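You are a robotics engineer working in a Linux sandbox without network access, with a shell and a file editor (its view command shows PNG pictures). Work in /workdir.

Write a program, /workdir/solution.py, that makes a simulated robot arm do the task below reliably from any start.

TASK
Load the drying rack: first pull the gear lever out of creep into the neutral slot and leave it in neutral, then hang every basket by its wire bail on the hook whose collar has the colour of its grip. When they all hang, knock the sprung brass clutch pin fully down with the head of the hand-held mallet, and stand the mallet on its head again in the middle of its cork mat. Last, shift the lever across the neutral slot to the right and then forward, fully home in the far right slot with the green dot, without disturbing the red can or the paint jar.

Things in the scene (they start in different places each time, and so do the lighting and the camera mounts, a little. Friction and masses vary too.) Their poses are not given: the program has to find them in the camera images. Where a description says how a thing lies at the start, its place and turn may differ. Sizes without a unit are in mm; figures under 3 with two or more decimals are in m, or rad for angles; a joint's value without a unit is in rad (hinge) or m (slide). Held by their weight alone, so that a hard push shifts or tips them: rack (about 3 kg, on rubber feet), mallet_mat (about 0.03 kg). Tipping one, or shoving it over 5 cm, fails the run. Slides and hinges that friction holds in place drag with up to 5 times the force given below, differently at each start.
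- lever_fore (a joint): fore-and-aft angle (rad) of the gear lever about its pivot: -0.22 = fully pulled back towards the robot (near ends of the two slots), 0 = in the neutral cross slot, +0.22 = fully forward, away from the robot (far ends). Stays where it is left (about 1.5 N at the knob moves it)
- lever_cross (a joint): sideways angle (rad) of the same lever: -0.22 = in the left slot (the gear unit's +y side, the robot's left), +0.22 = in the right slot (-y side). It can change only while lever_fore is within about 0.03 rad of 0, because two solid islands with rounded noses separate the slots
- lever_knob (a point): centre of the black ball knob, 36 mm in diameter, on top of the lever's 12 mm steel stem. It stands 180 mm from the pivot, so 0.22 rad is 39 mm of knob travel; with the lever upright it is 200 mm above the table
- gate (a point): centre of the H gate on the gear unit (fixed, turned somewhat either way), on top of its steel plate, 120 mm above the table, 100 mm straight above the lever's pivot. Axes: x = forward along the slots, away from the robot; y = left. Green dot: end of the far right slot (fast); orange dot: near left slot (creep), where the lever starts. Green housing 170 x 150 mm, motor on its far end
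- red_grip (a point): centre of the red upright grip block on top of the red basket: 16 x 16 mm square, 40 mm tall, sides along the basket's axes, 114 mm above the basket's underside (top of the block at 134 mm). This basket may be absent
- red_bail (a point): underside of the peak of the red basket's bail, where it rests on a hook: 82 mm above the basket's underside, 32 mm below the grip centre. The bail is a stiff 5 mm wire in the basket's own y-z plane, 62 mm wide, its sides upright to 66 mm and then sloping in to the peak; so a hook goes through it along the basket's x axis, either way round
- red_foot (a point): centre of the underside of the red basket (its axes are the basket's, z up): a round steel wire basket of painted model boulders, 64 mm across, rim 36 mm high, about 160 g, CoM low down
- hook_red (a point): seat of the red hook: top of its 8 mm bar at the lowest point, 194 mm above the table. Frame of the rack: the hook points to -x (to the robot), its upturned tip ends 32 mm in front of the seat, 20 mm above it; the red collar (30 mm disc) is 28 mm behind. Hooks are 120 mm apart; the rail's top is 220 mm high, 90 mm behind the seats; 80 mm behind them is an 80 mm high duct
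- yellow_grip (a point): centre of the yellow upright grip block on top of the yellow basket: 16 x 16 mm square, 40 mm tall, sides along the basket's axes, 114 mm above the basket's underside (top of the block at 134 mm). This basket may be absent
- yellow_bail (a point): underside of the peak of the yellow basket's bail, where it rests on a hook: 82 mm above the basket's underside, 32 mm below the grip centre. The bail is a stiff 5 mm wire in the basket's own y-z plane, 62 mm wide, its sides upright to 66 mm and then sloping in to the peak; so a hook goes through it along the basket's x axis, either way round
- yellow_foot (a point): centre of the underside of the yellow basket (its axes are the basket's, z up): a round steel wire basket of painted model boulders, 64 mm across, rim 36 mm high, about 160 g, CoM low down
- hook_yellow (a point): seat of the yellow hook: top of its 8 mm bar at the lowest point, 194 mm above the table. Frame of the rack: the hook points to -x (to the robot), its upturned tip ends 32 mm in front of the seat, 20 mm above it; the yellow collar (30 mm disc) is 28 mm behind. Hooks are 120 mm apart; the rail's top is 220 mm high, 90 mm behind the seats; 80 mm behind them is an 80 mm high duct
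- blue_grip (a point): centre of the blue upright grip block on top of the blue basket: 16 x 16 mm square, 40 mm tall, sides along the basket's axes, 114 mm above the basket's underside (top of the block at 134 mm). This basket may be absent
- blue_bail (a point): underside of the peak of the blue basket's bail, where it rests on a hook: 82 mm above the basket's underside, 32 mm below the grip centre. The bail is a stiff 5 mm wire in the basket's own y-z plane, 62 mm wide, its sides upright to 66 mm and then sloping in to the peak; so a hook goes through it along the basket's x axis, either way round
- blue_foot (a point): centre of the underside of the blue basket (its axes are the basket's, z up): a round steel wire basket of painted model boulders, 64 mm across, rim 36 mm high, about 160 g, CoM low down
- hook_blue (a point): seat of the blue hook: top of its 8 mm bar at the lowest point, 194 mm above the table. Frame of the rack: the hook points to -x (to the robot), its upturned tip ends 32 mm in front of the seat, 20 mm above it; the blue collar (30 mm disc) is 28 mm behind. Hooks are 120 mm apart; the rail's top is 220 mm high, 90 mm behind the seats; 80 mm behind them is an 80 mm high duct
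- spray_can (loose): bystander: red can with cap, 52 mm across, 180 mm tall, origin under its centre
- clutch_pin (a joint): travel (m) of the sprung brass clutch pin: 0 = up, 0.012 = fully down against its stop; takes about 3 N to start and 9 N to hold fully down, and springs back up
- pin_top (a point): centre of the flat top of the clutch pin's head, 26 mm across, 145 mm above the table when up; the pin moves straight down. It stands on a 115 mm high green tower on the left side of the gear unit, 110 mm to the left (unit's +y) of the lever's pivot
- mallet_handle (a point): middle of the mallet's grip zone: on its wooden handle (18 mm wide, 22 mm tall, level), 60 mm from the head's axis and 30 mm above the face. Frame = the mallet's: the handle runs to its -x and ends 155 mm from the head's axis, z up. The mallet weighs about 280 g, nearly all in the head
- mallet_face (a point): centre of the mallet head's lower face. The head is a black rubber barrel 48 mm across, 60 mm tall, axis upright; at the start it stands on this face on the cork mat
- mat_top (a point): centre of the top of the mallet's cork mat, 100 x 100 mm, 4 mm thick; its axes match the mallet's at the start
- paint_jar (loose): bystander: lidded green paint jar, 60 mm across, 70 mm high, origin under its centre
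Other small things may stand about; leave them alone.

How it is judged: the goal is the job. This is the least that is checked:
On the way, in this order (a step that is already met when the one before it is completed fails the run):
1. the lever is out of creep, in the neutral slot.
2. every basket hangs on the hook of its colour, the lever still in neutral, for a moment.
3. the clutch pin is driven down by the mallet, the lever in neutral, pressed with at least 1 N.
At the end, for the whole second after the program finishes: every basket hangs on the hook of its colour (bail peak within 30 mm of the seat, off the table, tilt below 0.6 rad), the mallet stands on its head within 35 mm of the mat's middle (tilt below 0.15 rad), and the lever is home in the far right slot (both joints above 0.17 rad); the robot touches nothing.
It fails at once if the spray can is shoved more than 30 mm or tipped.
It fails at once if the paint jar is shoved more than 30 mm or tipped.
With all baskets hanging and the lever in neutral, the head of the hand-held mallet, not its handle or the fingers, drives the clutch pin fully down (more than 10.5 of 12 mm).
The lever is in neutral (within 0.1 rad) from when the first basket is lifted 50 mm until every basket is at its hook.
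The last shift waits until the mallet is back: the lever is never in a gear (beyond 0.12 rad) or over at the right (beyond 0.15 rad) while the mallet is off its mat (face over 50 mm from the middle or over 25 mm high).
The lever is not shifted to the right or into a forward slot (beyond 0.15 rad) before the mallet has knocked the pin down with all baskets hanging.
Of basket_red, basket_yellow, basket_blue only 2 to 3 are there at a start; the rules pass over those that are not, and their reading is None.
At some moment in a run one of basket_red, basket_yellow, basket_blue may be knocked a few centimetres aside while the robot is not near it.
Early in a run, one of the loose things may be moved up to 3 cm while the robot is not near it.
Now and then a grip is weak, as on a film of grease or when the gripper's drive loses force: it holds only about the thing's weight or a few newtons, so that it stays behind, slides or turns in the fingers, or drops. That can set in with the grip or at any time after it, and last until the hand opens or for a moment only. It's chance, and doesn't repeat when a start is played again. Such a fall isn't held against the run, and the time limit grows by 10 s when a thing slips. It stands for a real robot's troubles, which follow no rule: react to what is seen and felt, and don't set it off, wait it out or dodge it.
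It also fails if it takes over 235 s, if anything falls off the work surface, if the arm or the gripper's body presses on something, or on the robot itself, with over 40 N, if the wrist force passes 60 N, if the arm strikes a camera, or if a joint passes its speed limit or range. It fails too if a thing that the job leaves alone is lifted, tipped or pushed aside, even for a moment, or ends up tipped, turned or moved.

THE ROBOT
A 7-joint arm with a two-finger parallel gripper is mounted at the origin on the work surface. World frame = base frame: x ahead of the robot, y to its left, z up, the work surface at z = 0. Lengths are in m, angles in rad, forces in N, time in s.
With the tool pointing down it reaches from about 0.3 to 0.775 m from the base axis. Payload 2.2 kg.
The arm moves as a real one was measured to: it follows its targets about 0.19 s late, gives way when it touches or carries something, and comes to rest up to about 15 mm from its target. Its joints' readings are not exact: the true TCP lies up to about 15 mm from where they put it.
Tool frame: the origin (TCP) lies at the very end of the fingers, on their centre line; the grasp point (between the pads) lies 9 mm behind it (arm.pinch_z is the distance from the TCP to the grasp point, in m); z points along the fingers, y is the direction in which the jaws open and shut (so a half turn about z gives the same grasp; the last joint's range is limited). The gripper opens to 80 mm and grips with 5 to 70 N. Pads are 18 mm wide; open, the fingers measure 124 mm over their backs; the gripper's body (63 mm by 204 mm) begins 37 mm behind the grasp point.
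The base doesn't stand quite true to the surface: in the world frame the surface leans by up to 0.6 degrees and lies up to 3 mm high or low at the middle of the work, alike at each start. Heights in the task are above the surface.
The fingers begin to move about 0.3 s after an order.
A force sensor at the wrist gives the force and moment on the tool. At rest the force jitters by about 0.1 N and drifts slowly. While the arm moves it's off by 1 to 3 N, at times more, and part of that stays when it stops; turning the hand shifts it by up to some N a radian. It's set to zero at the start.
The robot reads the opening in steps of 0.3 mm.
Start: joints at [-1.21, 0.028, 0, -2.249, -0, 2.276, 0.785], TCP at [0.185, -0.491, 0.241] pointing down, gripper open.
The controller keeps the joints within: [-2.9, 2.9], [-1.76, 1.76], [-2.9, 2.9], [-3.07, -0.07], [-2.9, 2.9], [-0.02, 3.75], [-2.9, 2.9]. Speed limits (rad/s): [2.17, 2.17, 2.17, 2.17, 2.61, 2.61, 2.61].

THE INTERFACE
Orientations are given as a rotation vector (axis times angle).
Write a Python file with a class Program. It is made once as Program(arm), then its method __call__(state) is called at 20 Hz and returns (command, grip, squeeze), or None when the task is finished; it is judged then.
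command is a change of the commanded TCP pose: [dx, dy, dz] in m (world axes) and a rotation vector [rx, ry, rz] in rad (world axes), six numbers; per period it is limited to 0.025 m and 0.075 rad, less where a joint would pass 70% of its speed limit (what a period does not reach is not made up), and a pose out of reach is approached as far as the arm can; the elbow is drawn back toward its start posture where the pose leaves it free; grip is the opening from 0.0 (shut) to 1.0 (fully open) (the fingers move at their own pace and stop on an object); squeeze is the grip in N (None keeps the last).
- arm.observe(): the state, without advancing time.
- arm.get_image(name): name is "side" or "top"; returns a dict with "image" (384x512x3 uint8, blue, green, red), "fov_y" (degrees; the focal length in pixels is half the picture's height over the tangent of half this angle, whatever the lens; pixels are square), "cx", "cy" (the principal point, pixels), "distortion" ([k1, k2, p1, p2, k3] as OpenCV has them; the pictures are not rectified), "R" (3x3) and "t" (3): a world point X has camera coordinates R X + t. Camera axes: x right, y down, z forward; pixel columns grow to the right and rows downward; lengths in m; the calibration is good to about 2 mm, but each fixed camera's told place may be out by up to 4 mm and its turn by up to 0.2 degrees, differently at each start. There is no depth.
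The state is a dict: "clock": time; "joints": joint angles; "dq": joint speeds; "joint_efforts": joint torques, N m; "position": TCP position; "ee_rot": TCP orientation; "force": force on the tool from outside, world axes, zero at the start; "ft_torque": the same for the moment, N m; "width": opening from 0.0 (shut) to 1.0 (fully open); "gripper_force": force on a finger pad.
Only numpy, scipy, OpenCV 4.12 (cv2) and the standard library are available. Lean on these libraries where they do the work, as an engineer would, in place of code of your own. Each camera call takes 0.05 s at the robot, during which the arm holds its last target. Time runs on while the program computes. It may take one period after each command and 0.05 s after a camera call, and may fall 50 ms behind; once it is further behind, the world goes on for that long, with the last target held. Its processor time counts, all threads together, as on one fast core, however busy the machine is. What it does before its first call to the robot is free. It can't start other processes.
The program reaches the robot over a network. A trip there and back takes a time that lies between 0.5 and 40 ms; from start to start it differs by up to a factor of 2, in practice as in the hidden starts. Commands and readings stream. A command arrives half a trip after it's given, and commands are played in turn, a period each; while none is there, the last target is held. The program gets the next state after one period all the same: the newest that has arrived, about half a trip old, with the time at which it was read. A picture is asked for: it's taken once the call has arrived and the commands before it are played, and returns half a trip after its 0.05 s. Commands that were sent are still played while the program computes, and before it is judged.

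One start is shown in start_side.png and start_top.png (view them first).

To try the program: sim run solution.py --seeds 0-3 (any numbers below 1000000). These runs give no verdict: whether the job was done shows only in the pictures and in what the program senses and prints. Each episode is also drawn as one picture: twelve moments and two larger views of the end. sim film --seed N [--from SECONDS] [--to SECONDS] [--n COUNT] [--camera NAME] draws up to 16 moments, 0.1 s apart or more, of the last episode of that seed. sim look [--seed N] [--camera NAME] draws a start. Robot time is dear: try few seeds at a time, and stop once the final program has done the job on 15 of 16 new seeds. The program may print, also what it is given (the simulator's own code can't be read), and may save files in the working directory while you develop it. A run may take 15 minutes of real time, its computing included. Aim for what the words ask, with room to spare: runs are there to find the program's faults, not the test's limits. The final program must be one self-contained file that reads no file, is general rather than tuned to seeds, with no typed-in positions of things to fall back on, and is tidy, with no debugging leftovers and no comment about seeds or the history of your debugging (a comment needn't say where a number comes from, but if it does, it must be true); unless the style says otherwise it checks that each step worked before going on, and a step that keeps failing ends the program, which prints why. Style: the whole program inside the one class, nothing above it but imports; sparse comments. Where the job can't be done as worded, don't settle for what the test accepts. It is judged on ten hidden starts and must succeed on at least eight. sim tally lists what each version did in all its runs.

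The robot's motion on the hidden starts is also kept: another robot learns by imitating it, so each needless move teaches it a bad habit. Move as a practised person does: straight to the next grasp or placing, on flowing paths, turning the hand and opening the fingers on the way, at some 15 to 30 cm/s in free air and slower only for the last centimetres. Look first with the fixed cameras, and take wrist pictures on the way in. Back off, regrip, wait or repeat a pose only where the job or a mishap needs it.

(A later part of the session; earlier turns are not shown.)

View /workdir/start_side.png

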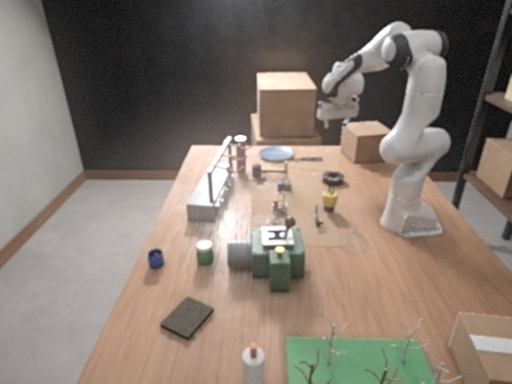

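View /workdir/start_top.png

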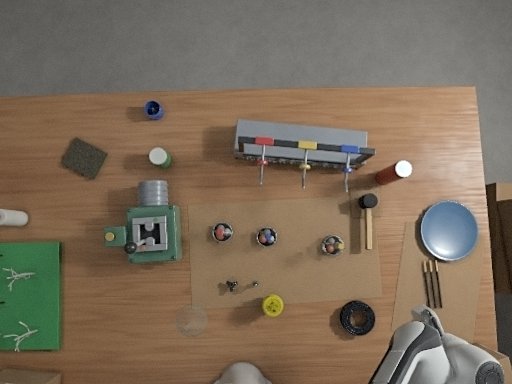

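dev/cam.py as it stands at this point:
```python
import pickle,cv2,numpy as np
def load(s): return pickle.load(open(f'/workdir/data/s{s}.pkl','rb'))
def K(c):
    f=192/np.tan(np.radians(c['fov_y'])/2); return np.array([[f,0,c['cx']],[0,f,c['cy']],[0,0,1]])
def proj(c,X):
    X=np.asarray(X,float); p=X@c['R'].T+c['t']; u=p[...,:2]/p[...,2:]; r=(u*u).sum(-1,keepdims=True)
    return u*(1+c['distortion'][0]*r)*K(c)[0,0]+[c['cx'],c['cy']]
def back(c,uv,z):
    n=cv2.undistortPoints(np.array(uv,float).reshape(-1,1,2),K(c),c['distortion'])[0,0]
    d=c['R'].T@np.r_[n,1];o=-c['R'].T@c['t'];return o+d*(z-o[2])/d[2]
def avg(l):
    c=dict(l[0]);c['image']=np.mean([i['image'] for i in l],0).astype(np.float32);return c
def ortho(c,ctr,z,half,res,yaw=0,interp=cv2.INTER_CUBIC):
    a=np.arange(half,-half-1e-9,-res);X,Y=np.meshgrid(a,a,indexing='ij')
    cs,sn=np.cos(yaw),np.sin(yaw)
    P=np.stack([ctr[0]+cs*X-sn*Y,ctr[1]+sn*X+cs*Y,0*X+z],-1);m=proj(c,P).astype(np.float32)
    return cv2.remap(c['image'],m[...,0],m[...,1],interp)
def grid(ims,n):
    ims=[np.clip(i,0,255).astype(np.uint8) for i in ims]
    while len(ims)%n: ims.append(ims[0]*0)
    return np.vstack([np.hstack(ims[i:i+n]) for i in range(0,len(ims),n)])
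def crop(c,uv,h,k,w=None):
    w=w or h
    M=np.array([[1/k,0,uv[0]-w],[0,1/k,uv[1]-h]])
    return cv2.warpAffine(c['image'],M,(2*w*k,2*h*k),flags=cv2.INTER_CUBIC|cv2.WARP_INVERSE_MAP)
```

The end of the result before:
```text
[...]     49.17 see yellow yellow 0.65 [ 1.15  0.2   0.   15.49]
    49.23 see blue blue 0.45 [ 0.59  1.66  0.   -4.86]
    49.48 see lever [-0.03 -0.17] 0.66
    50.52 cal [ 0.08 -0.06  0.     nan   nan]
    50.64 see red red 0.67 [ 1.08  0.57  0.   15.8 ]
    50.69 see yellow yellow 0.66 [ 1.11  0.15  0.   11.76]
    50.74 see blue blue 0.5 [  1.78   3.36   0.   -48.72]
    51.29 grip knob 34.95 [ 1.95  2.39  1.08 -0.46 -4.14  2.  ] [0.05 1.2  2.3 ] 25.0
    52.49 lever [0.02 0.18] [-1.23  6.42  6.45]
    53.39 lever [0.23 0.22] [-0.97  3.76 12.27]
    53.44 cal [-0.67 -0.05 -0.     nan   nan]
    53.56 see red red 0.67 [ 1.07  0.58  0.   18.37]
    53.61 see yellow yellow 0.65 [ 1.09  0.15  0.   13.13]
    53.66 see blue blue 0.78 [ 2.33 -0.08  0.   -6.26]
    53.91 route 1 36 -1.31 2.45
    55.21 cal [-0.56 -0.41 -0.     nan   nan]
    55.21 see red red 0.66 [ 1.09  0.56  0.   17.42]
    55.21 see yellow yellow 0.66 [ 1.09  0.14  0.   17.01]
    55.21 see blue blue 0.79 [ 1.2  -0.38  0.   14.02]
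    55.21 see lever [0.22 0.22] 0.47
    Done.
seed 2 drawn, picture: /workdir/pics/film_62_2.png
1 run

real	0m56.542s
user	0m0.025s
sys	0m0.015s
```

View /workdir/pics/film_62_2.png

```bash
cd /workdir/dev; cat > L.py <<'E'
from cam import *
import sys
np.set_printoptions(precision=1,suppress=True,linewidth=220)
L=load('r'+sys.argv[1])['L'];a,b=map(float,sys.argv[2:4]);k=int(sys.argv[4]) if len(sys.argv)>4 else 1
for r in L[(L[:,0]>a)&(L[:,0]<b)][::k]: print('%.2f'%r[0],r[1:4]*1e3,(r[7:10]-r[1:4])*1e3,'pitch %.3f'%r[11],'F',r[13:16],'T',r[16:19]*100,'w %.1f g %.0f'%(r[19]*1e3,r[20]),r[21:24]*1e3)
E
python3 L.py 2 32.8 34.2 3;python3 L.py 2 37.4 39.8 1; python3 L.py 2 51.2 54 3; python3 L.py 2 12 14.4 2
```

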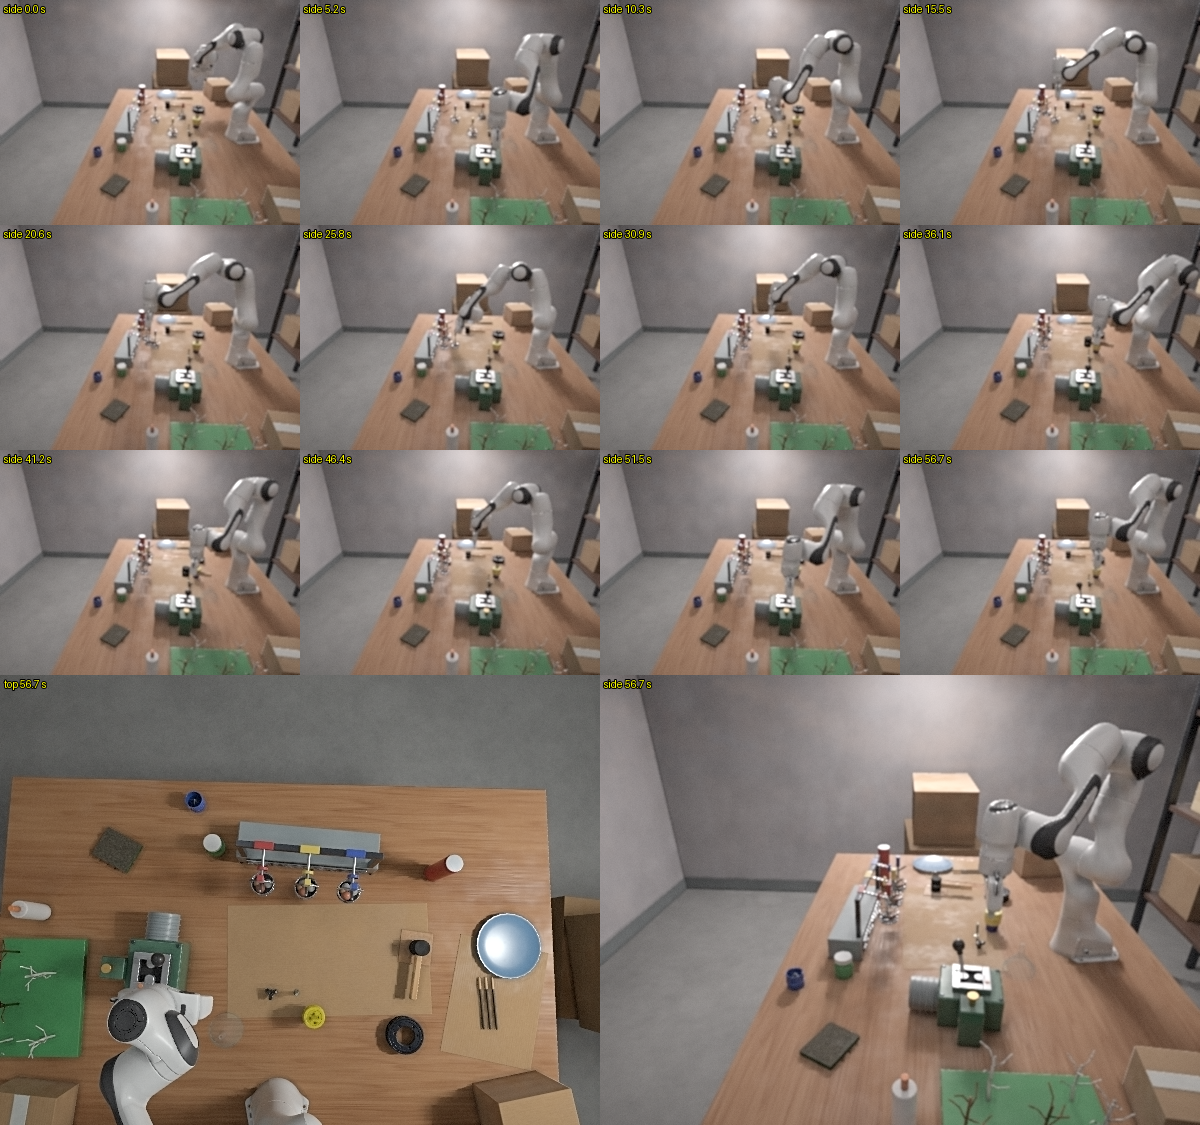

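```text
32.83 [ 416.4 -405.7   33. ] [1.2 0.6 1.1] pitch 0.002 F [-0.7 -0.4  0.5] T [-12.7  12.5  -3.4] w 19.6 g 0 [ 1.2 -4.  -2.3]
32.98 [ 416.4 -405.7   34.4] [ 1.1  0.4 -0.5] pitch 0.001 F [-1.   1.4  2.2] T [23.2 10.8  4.9] w 17.6 g 69 [ 0.9 -4.1 -2.5]
33.12 [ 416.4 -405.7   49.1] [  1.1   0.3 -15.1] pitch 0.001 F [-0.7  1.   2.1] T [21.7  4.8  4.1] w 17.6 g 69 [ 0.6 -4.2 -2.8]
33.27 [ 416.4 -405.7   82.1] [  1.3   0.1 -47.6] pitch 0.000 F [-0.1  0.3 -3.3] T [ 6.  12.5  0.2] w 17.6 g 69 [ 0.2 -4.2 -2.7]
33.42 [ 416.4 -405.6  122.1] [  3.3  -2.8 -78.9] pitch -0.007 F [-0.1  0.4 -4.8] T [ 4.1 13.9 -0.1] w 17.6 g 69 [-0.2 -4.  -1.5]
33.58 [ 415.7 -402.   148.9] [  6.6  -8.9 -75.1] pitch -0.009 F [-0.3  0.2 -4. ] T [ 4.8 15.4  0.3] w 17.6 g 69 [-0.7 -3.6 -0.6]
33.73 [ 413.9 -392.2  169. ] [ 10.8 -19.7 -51.5] pitch -0.013 F [-0.2 -0.6 -2.5] T [ 2.1 10.2  0.2] w 17.6 g 69 [-1.3 -3.1 -0.2]
33.88 [ 410.7 -375.1  183.1] [ 13.2 -33.7 -32.4] pitch -0.018 F [-0.5 -0.5 -1.5] T [-3.4 10.5 -0.6] w 17.6 g 69 [-2.4 -2.1 -0.5]
34.02 [ 406.2 -351.3  190.6] [ 13.  -45.8 -22.7] pitch -0.016 F [-0.1 -0.6 -2.4] T [-3.4 13.7  0.2] w 17.6 g 69 [-3.4 -1.1 -0.7]
34.17 [ 400.7 -321.9  192.3] [ 13.6 -55.  -16.5] pitch -0.009 F [ 0.1 -0.3 -2.2] T [-2.  12.3 -0.2] w 17.6 g 69 [-4.  -0.5 -0. ]
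37.42 [297.5 481.2 214.9] [-36.6 -24.2   4.9] pitch -0.007 F [-1.4  1.5 -2.7] T [15.6 21.8  0.1] w 17.6 g 69 [ 0.2 -4.3  1.8]
37.48 [307.9 480.6 214.8] [-42.  -18.7   4.4] pitch -0.002 F [-0.7  0.7 -2.7] T [13.8 19.7  0.6] w 17.6 g 69 [ 0.4 -4.   1.5]
37.52 [319.6 479.8 213.9] [-47.6 -14.1   4.3] pitch 0.002 F [-1.   0.9 -2.4] T [12.5 18.3  0.8] w 17.6 g 69 [ 0.4 -3.5  1.3]
37.58 [329.7 479.1 212.4] [-50.6 -10.6   4.9] pitch 0.005 F [ 0.1  0.2 -2.3] T [13.2 18.   1.4] w 17.6 g 69 [ 0.3 -3.1  1.2]
37.62 [337.5 478.5 210.1] [-50.3  -8.3   6.2] pitch 0.007 F [-0.6  0.2 -2.3] T [ 9.9 17.7  0.9] w 17.6 g 69 [ 0.1 -2.6  1.1]
37.67 [343.4 478.1 207.1] [-47.   -6.9   8.3] pitch 0.008 F [-1.   0.5 -2.7] T [ 9.2 15.4  0.5] w 17.6 g 69 [-0.2 -2.2  1.1]
37.73 [347.2 477.9 203. ] [-40.9  -6.1  11.5] pitch 0.007 F [-0.8  0.5 -3.2] T [ 8.   9.7 -0.2] w 17.6 g 69 [-0.5 -1.9  1.1]
37.77 [348.5 477.8 198.1] [-32.2  -5.9  15.1] pitch 0.007 F [ 0.9  0.2 -2.7] T [6.4 3.9 0.3] w 17.6 g 69 [-0.7 -1.6  1.1]
37.83 [348.6 477.8 192.4] [-22.9  -5.9  19.1] pitch 0.007 F [ 1.5  0.3 -2.2] T [ 6.9 -2.5  1.2] w 17.6 g 69 [-1.  -1.3  1.1]
37.88 [348.6 477.8 187.6] [-14.6  -6.   21.5] pitch 0.007 F [ 0.7 -0.1 -1.4] T [ 7.8 -8.4  0.1] w 17.6 g 69 [-1.3 -1.   1.2]
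37.92 [348.6 477.8 183.8] [-8.3 -6.4 22. ] pitch 0.009 F [ 1.2 -0.5 -1.8] T [  7.4 -11.5   0.4] w 17.6 g 69 [-1.5 -0.7  1.4]
37.98 [348.6 477.8 181.9] [-4.1 -7.  19.6] pitch 0.010 F [ 1.4  0.3 -1.5] T [  6.7 -11.8   0.1] w 17.6 g 69 [-1.8 -0.2  1.7]
38.02 [348.6 477.8 180.9] [-2.1 -7.6 15.6] pitch 0.012 F [ 1.3 -0.6 -2.1] T [ 5.3 -8.5  0.9] w 17.6 g 69 [-1.9  0.3  2. ]
38.08 [348.6 477.8 179.7] [-1.8 -7.9 11.8] pitch 0.014 F [ 1.2 -0.3 -2.7] T [ 5.7 -3.8  1.1] w 17.6 g 69 [-1.9  0.9  2.5]
38.12 [348.6 477.8 177.8] [-2.6 -7.9  8.9] pitch 0.016 F [ 0.7 -0.4 -3.5] T [4.3 2.  0.3] w 17.6 g 69 [-1.8  1.5  2.9]
38.17 [348.6 477.8 175.3] [-3.9 -7.2  7.6] pitch 0.017 F [ 0.4  0.1 -3.9] T [8.2 5.  0.3] w 17.6 g 69 [-1.5  2.   3.4]
38.23 [348.6 477.8 172.8] [-5.  -6.   7.4] pitch 0.017 F [-0.3 -0.  -3.2] T [10.4  8.6 -1. ] w 17.6 g 69 [-1.   2.5  3.9]
38.27 [348.6 477.8 170.3] [-5.8 -4.6  8.2] pitch 0.016 F [-0.7 -0.  -3.3] T [11.2  9.6 -0.5] w 17.6 g 69 [-0.5  3.   4.3]
38.33 [348.6 477.8 167.8] [-6.  -3.2  9.7] pitch 0.014 F [-0.4  0.4 -2.9] T [13.   9.8  0.1] w 17.6 g 69 [0.1 3.3 4.6]
38.38 [348.6 477.8 165.3] [-5.7 -2.1 11.5] pitch 0.011 F [-0.3  0.4 -2.7] T [13.7 10.  -0.9] w 17.6 g 69 [0.6 3.5 4.8]
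38.42 [348.6 477.8 162.8] [-4.9 -1.2 13.3] pitch 0.008 F [-0.8 -0.5 -1.1] T [-1.  18.5 -3.2] w 17.6 g 69 [1.1 3.6 4.9]
38.48 [348.6 477.8 160.3] [-3.9 -0.8 15.2] pitch 0.005 F [-1.4 -0.4 -0.6] T [-6.4 25.2 -4.6] w 17.6 g 69 [1.4 3.7 4.9]
38.52 [348.6 477.8 157.8] [-2.8 -0.5 17.2] pitch 0.002 F [-1.2 -0.2 -0. ] T [-3.4 25.9 -3.3] w 17.6 g 69 [1.7 3.7 4.7]
38.58 [348.6 477.8 155.3] [-1.7 -0.3 18.9] pitch -0.001 F [-1.4 -0.1  0.5] T [ 0.2 29.  -2.7] w 17.6 g 69 [1.8 3.7 4.4]
38.62 [348.6 477.8 152.7] [-0.8 -0.1 20.3] pitch -0.003 F [-1.3 -0.2  0.8] T [-0.1 34.4 -3.3] w 17.6 g 69 [1.9 3.7 3.9]
38.67 [348.6 477.8 150.2] [-0.1  0.  21.2] pitch -0.005 F [-2.3 -0.2  1.8] T [-4.  41.9 -3.7] w 17.6 g 69 [1.9 3.7 3.3]
38.73 [348.6 477.8 147.7] [ 0.1  0.1 21.9] pitch -0.006 F [-2.7 -0.5  2.7] T [-12.9  47.9  -6.2] w 17.6 g 69 [1.9 3.7 2.7]
38.77 [348.6 477.8 145.2] [ 0.2  0.3 22.3] pitch -0.007 F [-2.9 -0.7  3.6] T [-27.   53.7 -10.1] w 17.6 g 69 [1.9 3.7 2.1]
38.83 [348.6 477.8 142.7] [ 0.1  0.3 22.6] pitch -0.008 F [-3.3 -1.4  4.4] T [-39.8  54.9 -11.7] w 17.6 g 69 [1.9 3.7 1.4]
38.88 [348.6 477.8 140.2] [ 0.1  0.4 23. ] pitch -0.008 F [-3.6 -2.   6. ] T [-50.4  63.4 -13.8] w 17.6 g 69 [1.9 3.6 0.7]
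38.92 [348.6 477.8 163. ] [-0.2  0.7 -1.4] pitch -0.009 F [-8.3 -4.1 15. ] T [-113.   136.7  -31.6] w 17.6 g 69 [1.9 3.6 0.8]
38.98 [348.1 478.5 162.5] [ 0.   0.  -1.4] pitch -0.011 F [-7.  -5.1 15.7] T [-139.9  105.5  -34.2] w 17.6 g 69 [0.  0.  0.1]
39.02 [348.1 478.5 165.2] [-0.   0.1 -4.1] pitch -0.014 F [-6.9 -5.3 15.5] T [-148.6  101.6  -37.6] w 17.6 g 69 [ 0.  -0.   0.3]
39.08 [348.1 478.5 170.2] [ 0.1  0.2 -8.5] pitch -0.016 F [-4.5 -5.4  7.4] T [-140.7   61.6  -31.2] w 17.6 g 69 [-0.  -0.   0.4]
39.12 [348.  478.5 176.6] [  0.8   0.2 -13.9] pitch -0.016 F [-3.4 -0.9  5.4] T [-30.6  69.5 -11.5] w 17.6 g 69 [-0.1 -0.   0.4]
39.17 [346.3 478.6 181.6] [  2.6   0.4 -17.7] pitch -0.016 F [-4.1 -2.7  5. ] T [-70.   65.7 -17.8] w 17.6 g 69 [-0.2 -0.1  0.2]
39.23 [341.9 478.9 185.6] [  7.    0.1 -20.1] pitch -0.017 F [-3.1 -2.   3.8] T [-51.3  53.  -13.8] w 17.6 g 69 [-0.2 -0.1  0. ]
39.27 [335.2 479.4 188.3] [ 13.7  -0.5 -20.8] pitch -0.016 F [-2.3 -1.3  2.3] T [-35.7  37.3 -10.4] w 17.6 g 69 [-0.3 -0.2 -0.2]
39.33 [326.2 480.  190.1] [ 22.7  -1.2 -19.9] pitch -0.016 F [-0.9 -1.5  1.4] T [-25.5  17.9  -7.5] w 17.6 g 69 [-0.4 -0.2 -0.4]
39.38 [315.8 480.8 191. ] [ 33.   -1.9 -17.8] pitch -0.016 F [ 1.2 -1.4  0.5] T [-23.9 -24.2  -3.1] w 17.6 g 69 [-0.5 -0.2 -0.5]
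39.42 [307.1 481.3 191.1] [ 41.   -2.2 -15.2] pitch -0.015 F [ 1.6 -0.7 -2.3] T [ 1.7 -4.   0.6] w 17.6 g 69 [-0.6 -0.3 -0.5]
39.48 [300.2 480.9 191.1] [ 45.4  -0.9 -13.2] pitch -0.013 F [ 1.6 -0.5 -2.3] T [ 2.5 -7.7 -1. ] w 17.6 g 69 [-0.7 -0.3 -0.4]
39.52 [294.  479.3 191. ] [ 46.8   2.6 -12.1] pitch -0.010 F [ 1.5 -0.1 -2.3] T [ 5.5 -7.9  0.3] w 17.6 g 69 [-0.9 -0.5 -0.1]
39.58 [289.  476.4 190.9] [ 44.9   7.5 -11.5] pitch -0.006 F [ 0.6 -0.  -2.6] T [10.3 -2.7  0. ] w 17.6 g 69 [-0.9 -0.7  0.3]
39.62 [285.1 472.6 190.8] [ 40.3  13.2 -11.3] pitch -0.003 F [ 0.6  0.4 -2.7] T [13.4  4.5  2. ] w 17.6 g 69 [-0.9 -0.9  0.7]
39.67 [281.9 467.8 190.6] [ 34.4  19.3 -11.2] pitch -0.001 F [ 0.4  0.4 -3.6] T [17.6 11.4  1.1] w 17.6 g 69 [-0.9 -1.2  1.1]
39.73 [279.5 461.6 190.4] [ 27.9  25.7 -11. ] pitch 0.001 F [-0.3  1.2 -3.1] T [21.7 16.5  0.9] w 17.6 g 69 [-0.8 -1.5  1.7]
39.77 [277.9 454.4 190.1] [ 21.6  31.8 -10.4] pitch 0.001 F [-0.5  1.6 -2.8] T [23.7 20.6 -0.2] w 17.6 g 69 [-0.7 -1.9  2.3]
51.24 [389.4 381.9 197.3] [1.7 2.5 1.1] pitch -0.003 F [-0.3 -0.1  2.9] T [-4.7 -1.5 -2.3] w 34.9 g 25 [ 0.3  1.2 -0.2]
51.39 [394.1 378.5 198.4] [-2.6  5.8 -0. ] pitch -0.006 F [-0.2  2.   2.7] T [47.5  6.4 -4.4] w 34.9 g 25 [-0.3  0.4 -0.5]
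51.54 [394.2 365.1 199.5] [-2.  19.  -1.1] pitch -0.008 F [-0.8  4.7  1.3] T [112.   23.   -4.7] w 34.9 g 25 [-0.9 -0.2 -0.8]
51.69 [393.2 351.6 200.1] [ 0.3 31.1 -1.4] pitch -0.007 F [-2.7  6.2  1.7] T [174.   57.5   2.8] w 34.9 g 25 [-1.1 -1.5 -0.9]
51.84 [392.1 338.1 199.8] [ 2.7 40.  -0.4] pitch -0.004 F [-2.4  9.6  1.7] T [269.9  53.2  -1.5] w 34.9 g 25 [-1.2 -3.8 -0.9]
51.99 [391.1 324.7 198.4] [ 5.5 42.   3.3] pitch -0.007 F [-2.3  9.3  4.1] T [273.6  53.5   0.3] w 34.9 g 25 [-1.7 -7.2 -1.1]
52.14 [390.3 314.1 197. ] [ 7.  35.4  6.8] pitch -0.010 F [-1.6  8.5  5. ] T [269.1  51.    2.2] w 34.9 g 25 [ -2.8 -10.   -1.9]
52.29 [390.  310.9 196.5] [ 5.9 21.2  7.9] pitch -0.012 F [-2.2  8.   5.6] T [254.9  44.5   1. ] w 34.9 g 25 [ -3.9 -11.8  -3.1]
52.44 [390.  310.9 196.5] [4.2 8.6 7.4] pitch -0.013 F [-1.3  6.6  5.8] T [233.6  20.5  -1.1] w 34.7 g 25 [ -4.9 -13.1  -4.8]
52.59 [398.4 310.8 195.6] [-4.9  3.2  7.7] pitch -0.013 F [-0.9  6.6  6.9] T [235.4   9.7  -1.1] w 34.7 g 25 [ -6.  -14.   -6.8]
52.74 [411.8 310.7 194.2] [-17.8   1.9   9. ] pitch -0.013 F [-2.   6.3  7.1] T [215.2  33.3  -2.9] w 34.7 g 25 [ -6.9 -14.7  -8.8]
52.89 [424.8 310.6 192.8] [-28.   -0.3  10. ] pitch -0.012 F [-3.2  8.1  8.2] T [273.9  58.7  -2. ] w 34.7 g 25 [ -6.8 -14.7 -10.6]
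53.04 [432.  310.5 192. ] [-26.9  -0.7  10.3] pitch -0.012 F [-2.9  5.9  8.6] T [197.7  69.4   9.7] w 34.7 g 25 [ -5.6 -14.6 -12.3]
53.19 [432.8 310.5 191.9] [-14.6  -1.8   8.7] pitch -0.013 F [-2.2  4.9 10.8] T [133.1  59.7  20.9] w 34.7 g 25 [ -4.1 -14.2 -14.2]
53.34 [432.8 310.5 191.9] [-3.7 -2.6  6.6] pitch -0.013 F [-1.6  3.9 12.3] T [93.  34.6 24.6] w 34.7 g 25 [ -3.2 -13.5 -16.1]
53.56 [431.5 307.8 198. ] [ 1.8  0.5 -0. ] pitch -0.002 F [-2.2  2.1  3.5] T [94.2 57.  21.2] w 34.7 g 25 [-0.4 -0.   0. ]
53.71 [431.5 307.8 198. ] [-0.4  2.7  1. ] pitch 0.012 F [ 0.8  1.5 -0.5] T [ 70.9 -17.    4.1] w 34.7 g 25 [-0.3 -0.7 -0.2]
53.86 [431.5 307.8 198. ] [0.6 0.7 0.4] pitch 0.015 F [-0.1  0.3 -0.2] T [ 3.9 -1.9 -1. ] w 45.5 g 0 [-0.4 -1.2 -0.4]
12.02 [565.8 -66.7 264. ] [-39.2  15.1 -13.2] pitch -0.019 F [-0.2 -0.2 -1.3] T [-5.   4.4 -0.6] w 15.6 g 45 [-1.   0.9  0.6]
12.12 [574.6 -67.3 264. ] [-35.7   8.7  -2.3] pitch -0.021 F [ 0.2 -0.2 -1.6] T [-5.5  5.  -1.3] w 15.6 g 45 [-1.   0.9  0.1]
12.22 [576.4 -67.4 264. ] [-25.3   4.6   2.3] pitch -0.022 F [ 0.8 -0.4 -0.7] T [-4.3  1.6 -0.2] w 15.6 g 45 [-0.8  0.8 -0.5]
12.32 [580.1 -67.7 263.9] [-18.1   2.8   1.6] pitch -0.019 F [ 0.6 -0.1 -1.2] T [-0.4 -3.9 -0.3] w 15.6 g 45 [-0.6  0.6 -0.8]
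12.42 [586.  -68.1 263.7] [-16.7   2.5  -2.1] pitch -0.012 F [ 0.3  0.3 -1.8] T [ 1.9 -2.1  0.6] w 15.6 g 45 [-0.1  0.4 -0.6]
12.52 [592.  -68.5 263.4] [-17.6   2.5  -5.1] pitch -0.005 F [ 0.2 -0.3 -2.7] T [ 4.6  2.6 -0.2] w 15.6 g 45 [0.4 0.1 0.4]
12.62 [598.  -68.9 262.5] [-18.2   2.2  -4.8] pitch -0.000 F [-0.1 -0.1 -2.2] T [ 4.3  2.8 -1.1] w 15.6 g 45 [ 0.7 -0.1  1.5]
12.72 [603.8 -69.3 261. ] [-17.8   1.6  -1.3] pitch 0.001 F [ 0.2  0.1 -1.6] T [ 3.4  0.3 -0.7] w 15.6 g 45 [ 0.8 -0.2  2.3]
12.82 [609.4 -69.7 258.9] [-17.    0.9   3.4] pitch -0.002 F [-0.1  0.5 -1.4] T [ 2.9 -1.2 -0.2] w 15.6 g 45 [ 0.7 -0.2  2.6]
12.92 [614.7 -70.1 256.3] [-16.7   0.5   7. ] pitch -0.004 F [-0.4  0.2 -1.5] T [ 3.2 -0.5 -0.2] w 15.6 g 45 [ 0.7 -0.1  2.5]
13.02 [619.8 -70.5 253.1] [-16.6   0.5   8.9] pitch -0.004 F [-0.1  0.2 -1.6] T [ 4.9  0.7 -0.3] w 15.6 g 45 [0.7 0.  2.3]
13.12 [624.2 -70.8 249. ] [-16.1   0.5   9.7] pitch -0.003 F [-0.   0.2 -1.7] T [ 3.3  1.6 -0.1] w 15.6 g 45 [0.9 0.1 2.2]
13.22 [626.2 -70.9 243.5] [-13.    0.5  11. ] pitch -0.000 F [-0.1  0.1 -2.1] T [ 4.6 -0.4 -1. ] w 15.6 g 45 [1.2 0.2 2.4]
13.32 [626.2 -70.9 239.1] [-8.1  0.1 11. ] pitch 0.002 F [ 0.4  0.6 -1.8] T [ 4.8 -2.5  0.3] w 15.6 g 45 [1.4 0.2 2.8]
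13.42 [626.2 -70.9 237.3] [-4.5 -0.2  8. ] pitch 0.006 F [ 0.1 -0.1 -1.9] T [ 3.9 -6.4  0.3] w 15.6 g 45 [1.7 0.3 3.4]
13.52 [626.2 -70.9 235.3] [-2.8 -0.6  5.5] pitch 0.011 F [ 0.1  0.3 -2.1] T [ 3.7 -4.4 -0.9] w 15.6 g 45 [2.1 0.4 3.9]
13.62 [626.2 -70.9 232.3] [-2.1 -0.8  5.6] pitch 0.015 F [ 0.3  0.1 -2. ] T [ 3.4 -2.7 -0.5] w 15.6 g 45 [2.5 0.5 4.4]
13.72 [626.2 -70.9 229.3] [-1.9 -0.9  7.4] pitch 0.016 F [ 0.4  0.1 -2. ] T [ 3.4 -4.6 -0.1] w 15.6 g 45 [2.8 0.7 4.6]
13.82 [626.2 -70.9 226.3] [-1.9 -0.7  9.6] pitch 0.017 F [ 0.3  0.1 -1.8] T [ 2.9 -3.2  0.1] w 15.6 g 45 [3.2 0.9 4.5]
13.92 [626.2 -70.9 223.3] [-1.6 -0.4 11.5] pitch 0.017 F [ 0.7  0.6 -1. ] T [ 11.9 -12.   -0.4] w 15.6 g 45 [3.6 1.  4.1]
14.02 [626.2 -70.9 221. ] [-0.3  0.1 12.1] pitch 0.013 F [ 0.3  0.3 -0.6] T [ 15.8 -15.2  -1.3] w 15.6 g 45 [3.7 1.  3.4]
14.12 [626.2 -70.9 231.6] [1.4 0.2 0. ] pitch 0.007 F [-2.1  0.8  5.5] T [15.2 56.1 -0.1] w 15.6 g 45 [3.5 0.9 3. ]
14.29 [626.2 -70.9 231.6] [1.5 0.2 0.3] pitch 0.007 F [-1.1  0.8  0.8] T [19.5 27.9 -0.2] w 15.6 g 45 [3.2 0.9 2.9]
14.39 [626.2 -70.9 231.6] [1.5 0.2 0.3] pitch 0.007 F [-1.   0.8  1.3] T [18.2 28.  -0.1] w 15.6 g 45 [2.9 0.9 2.9]
```

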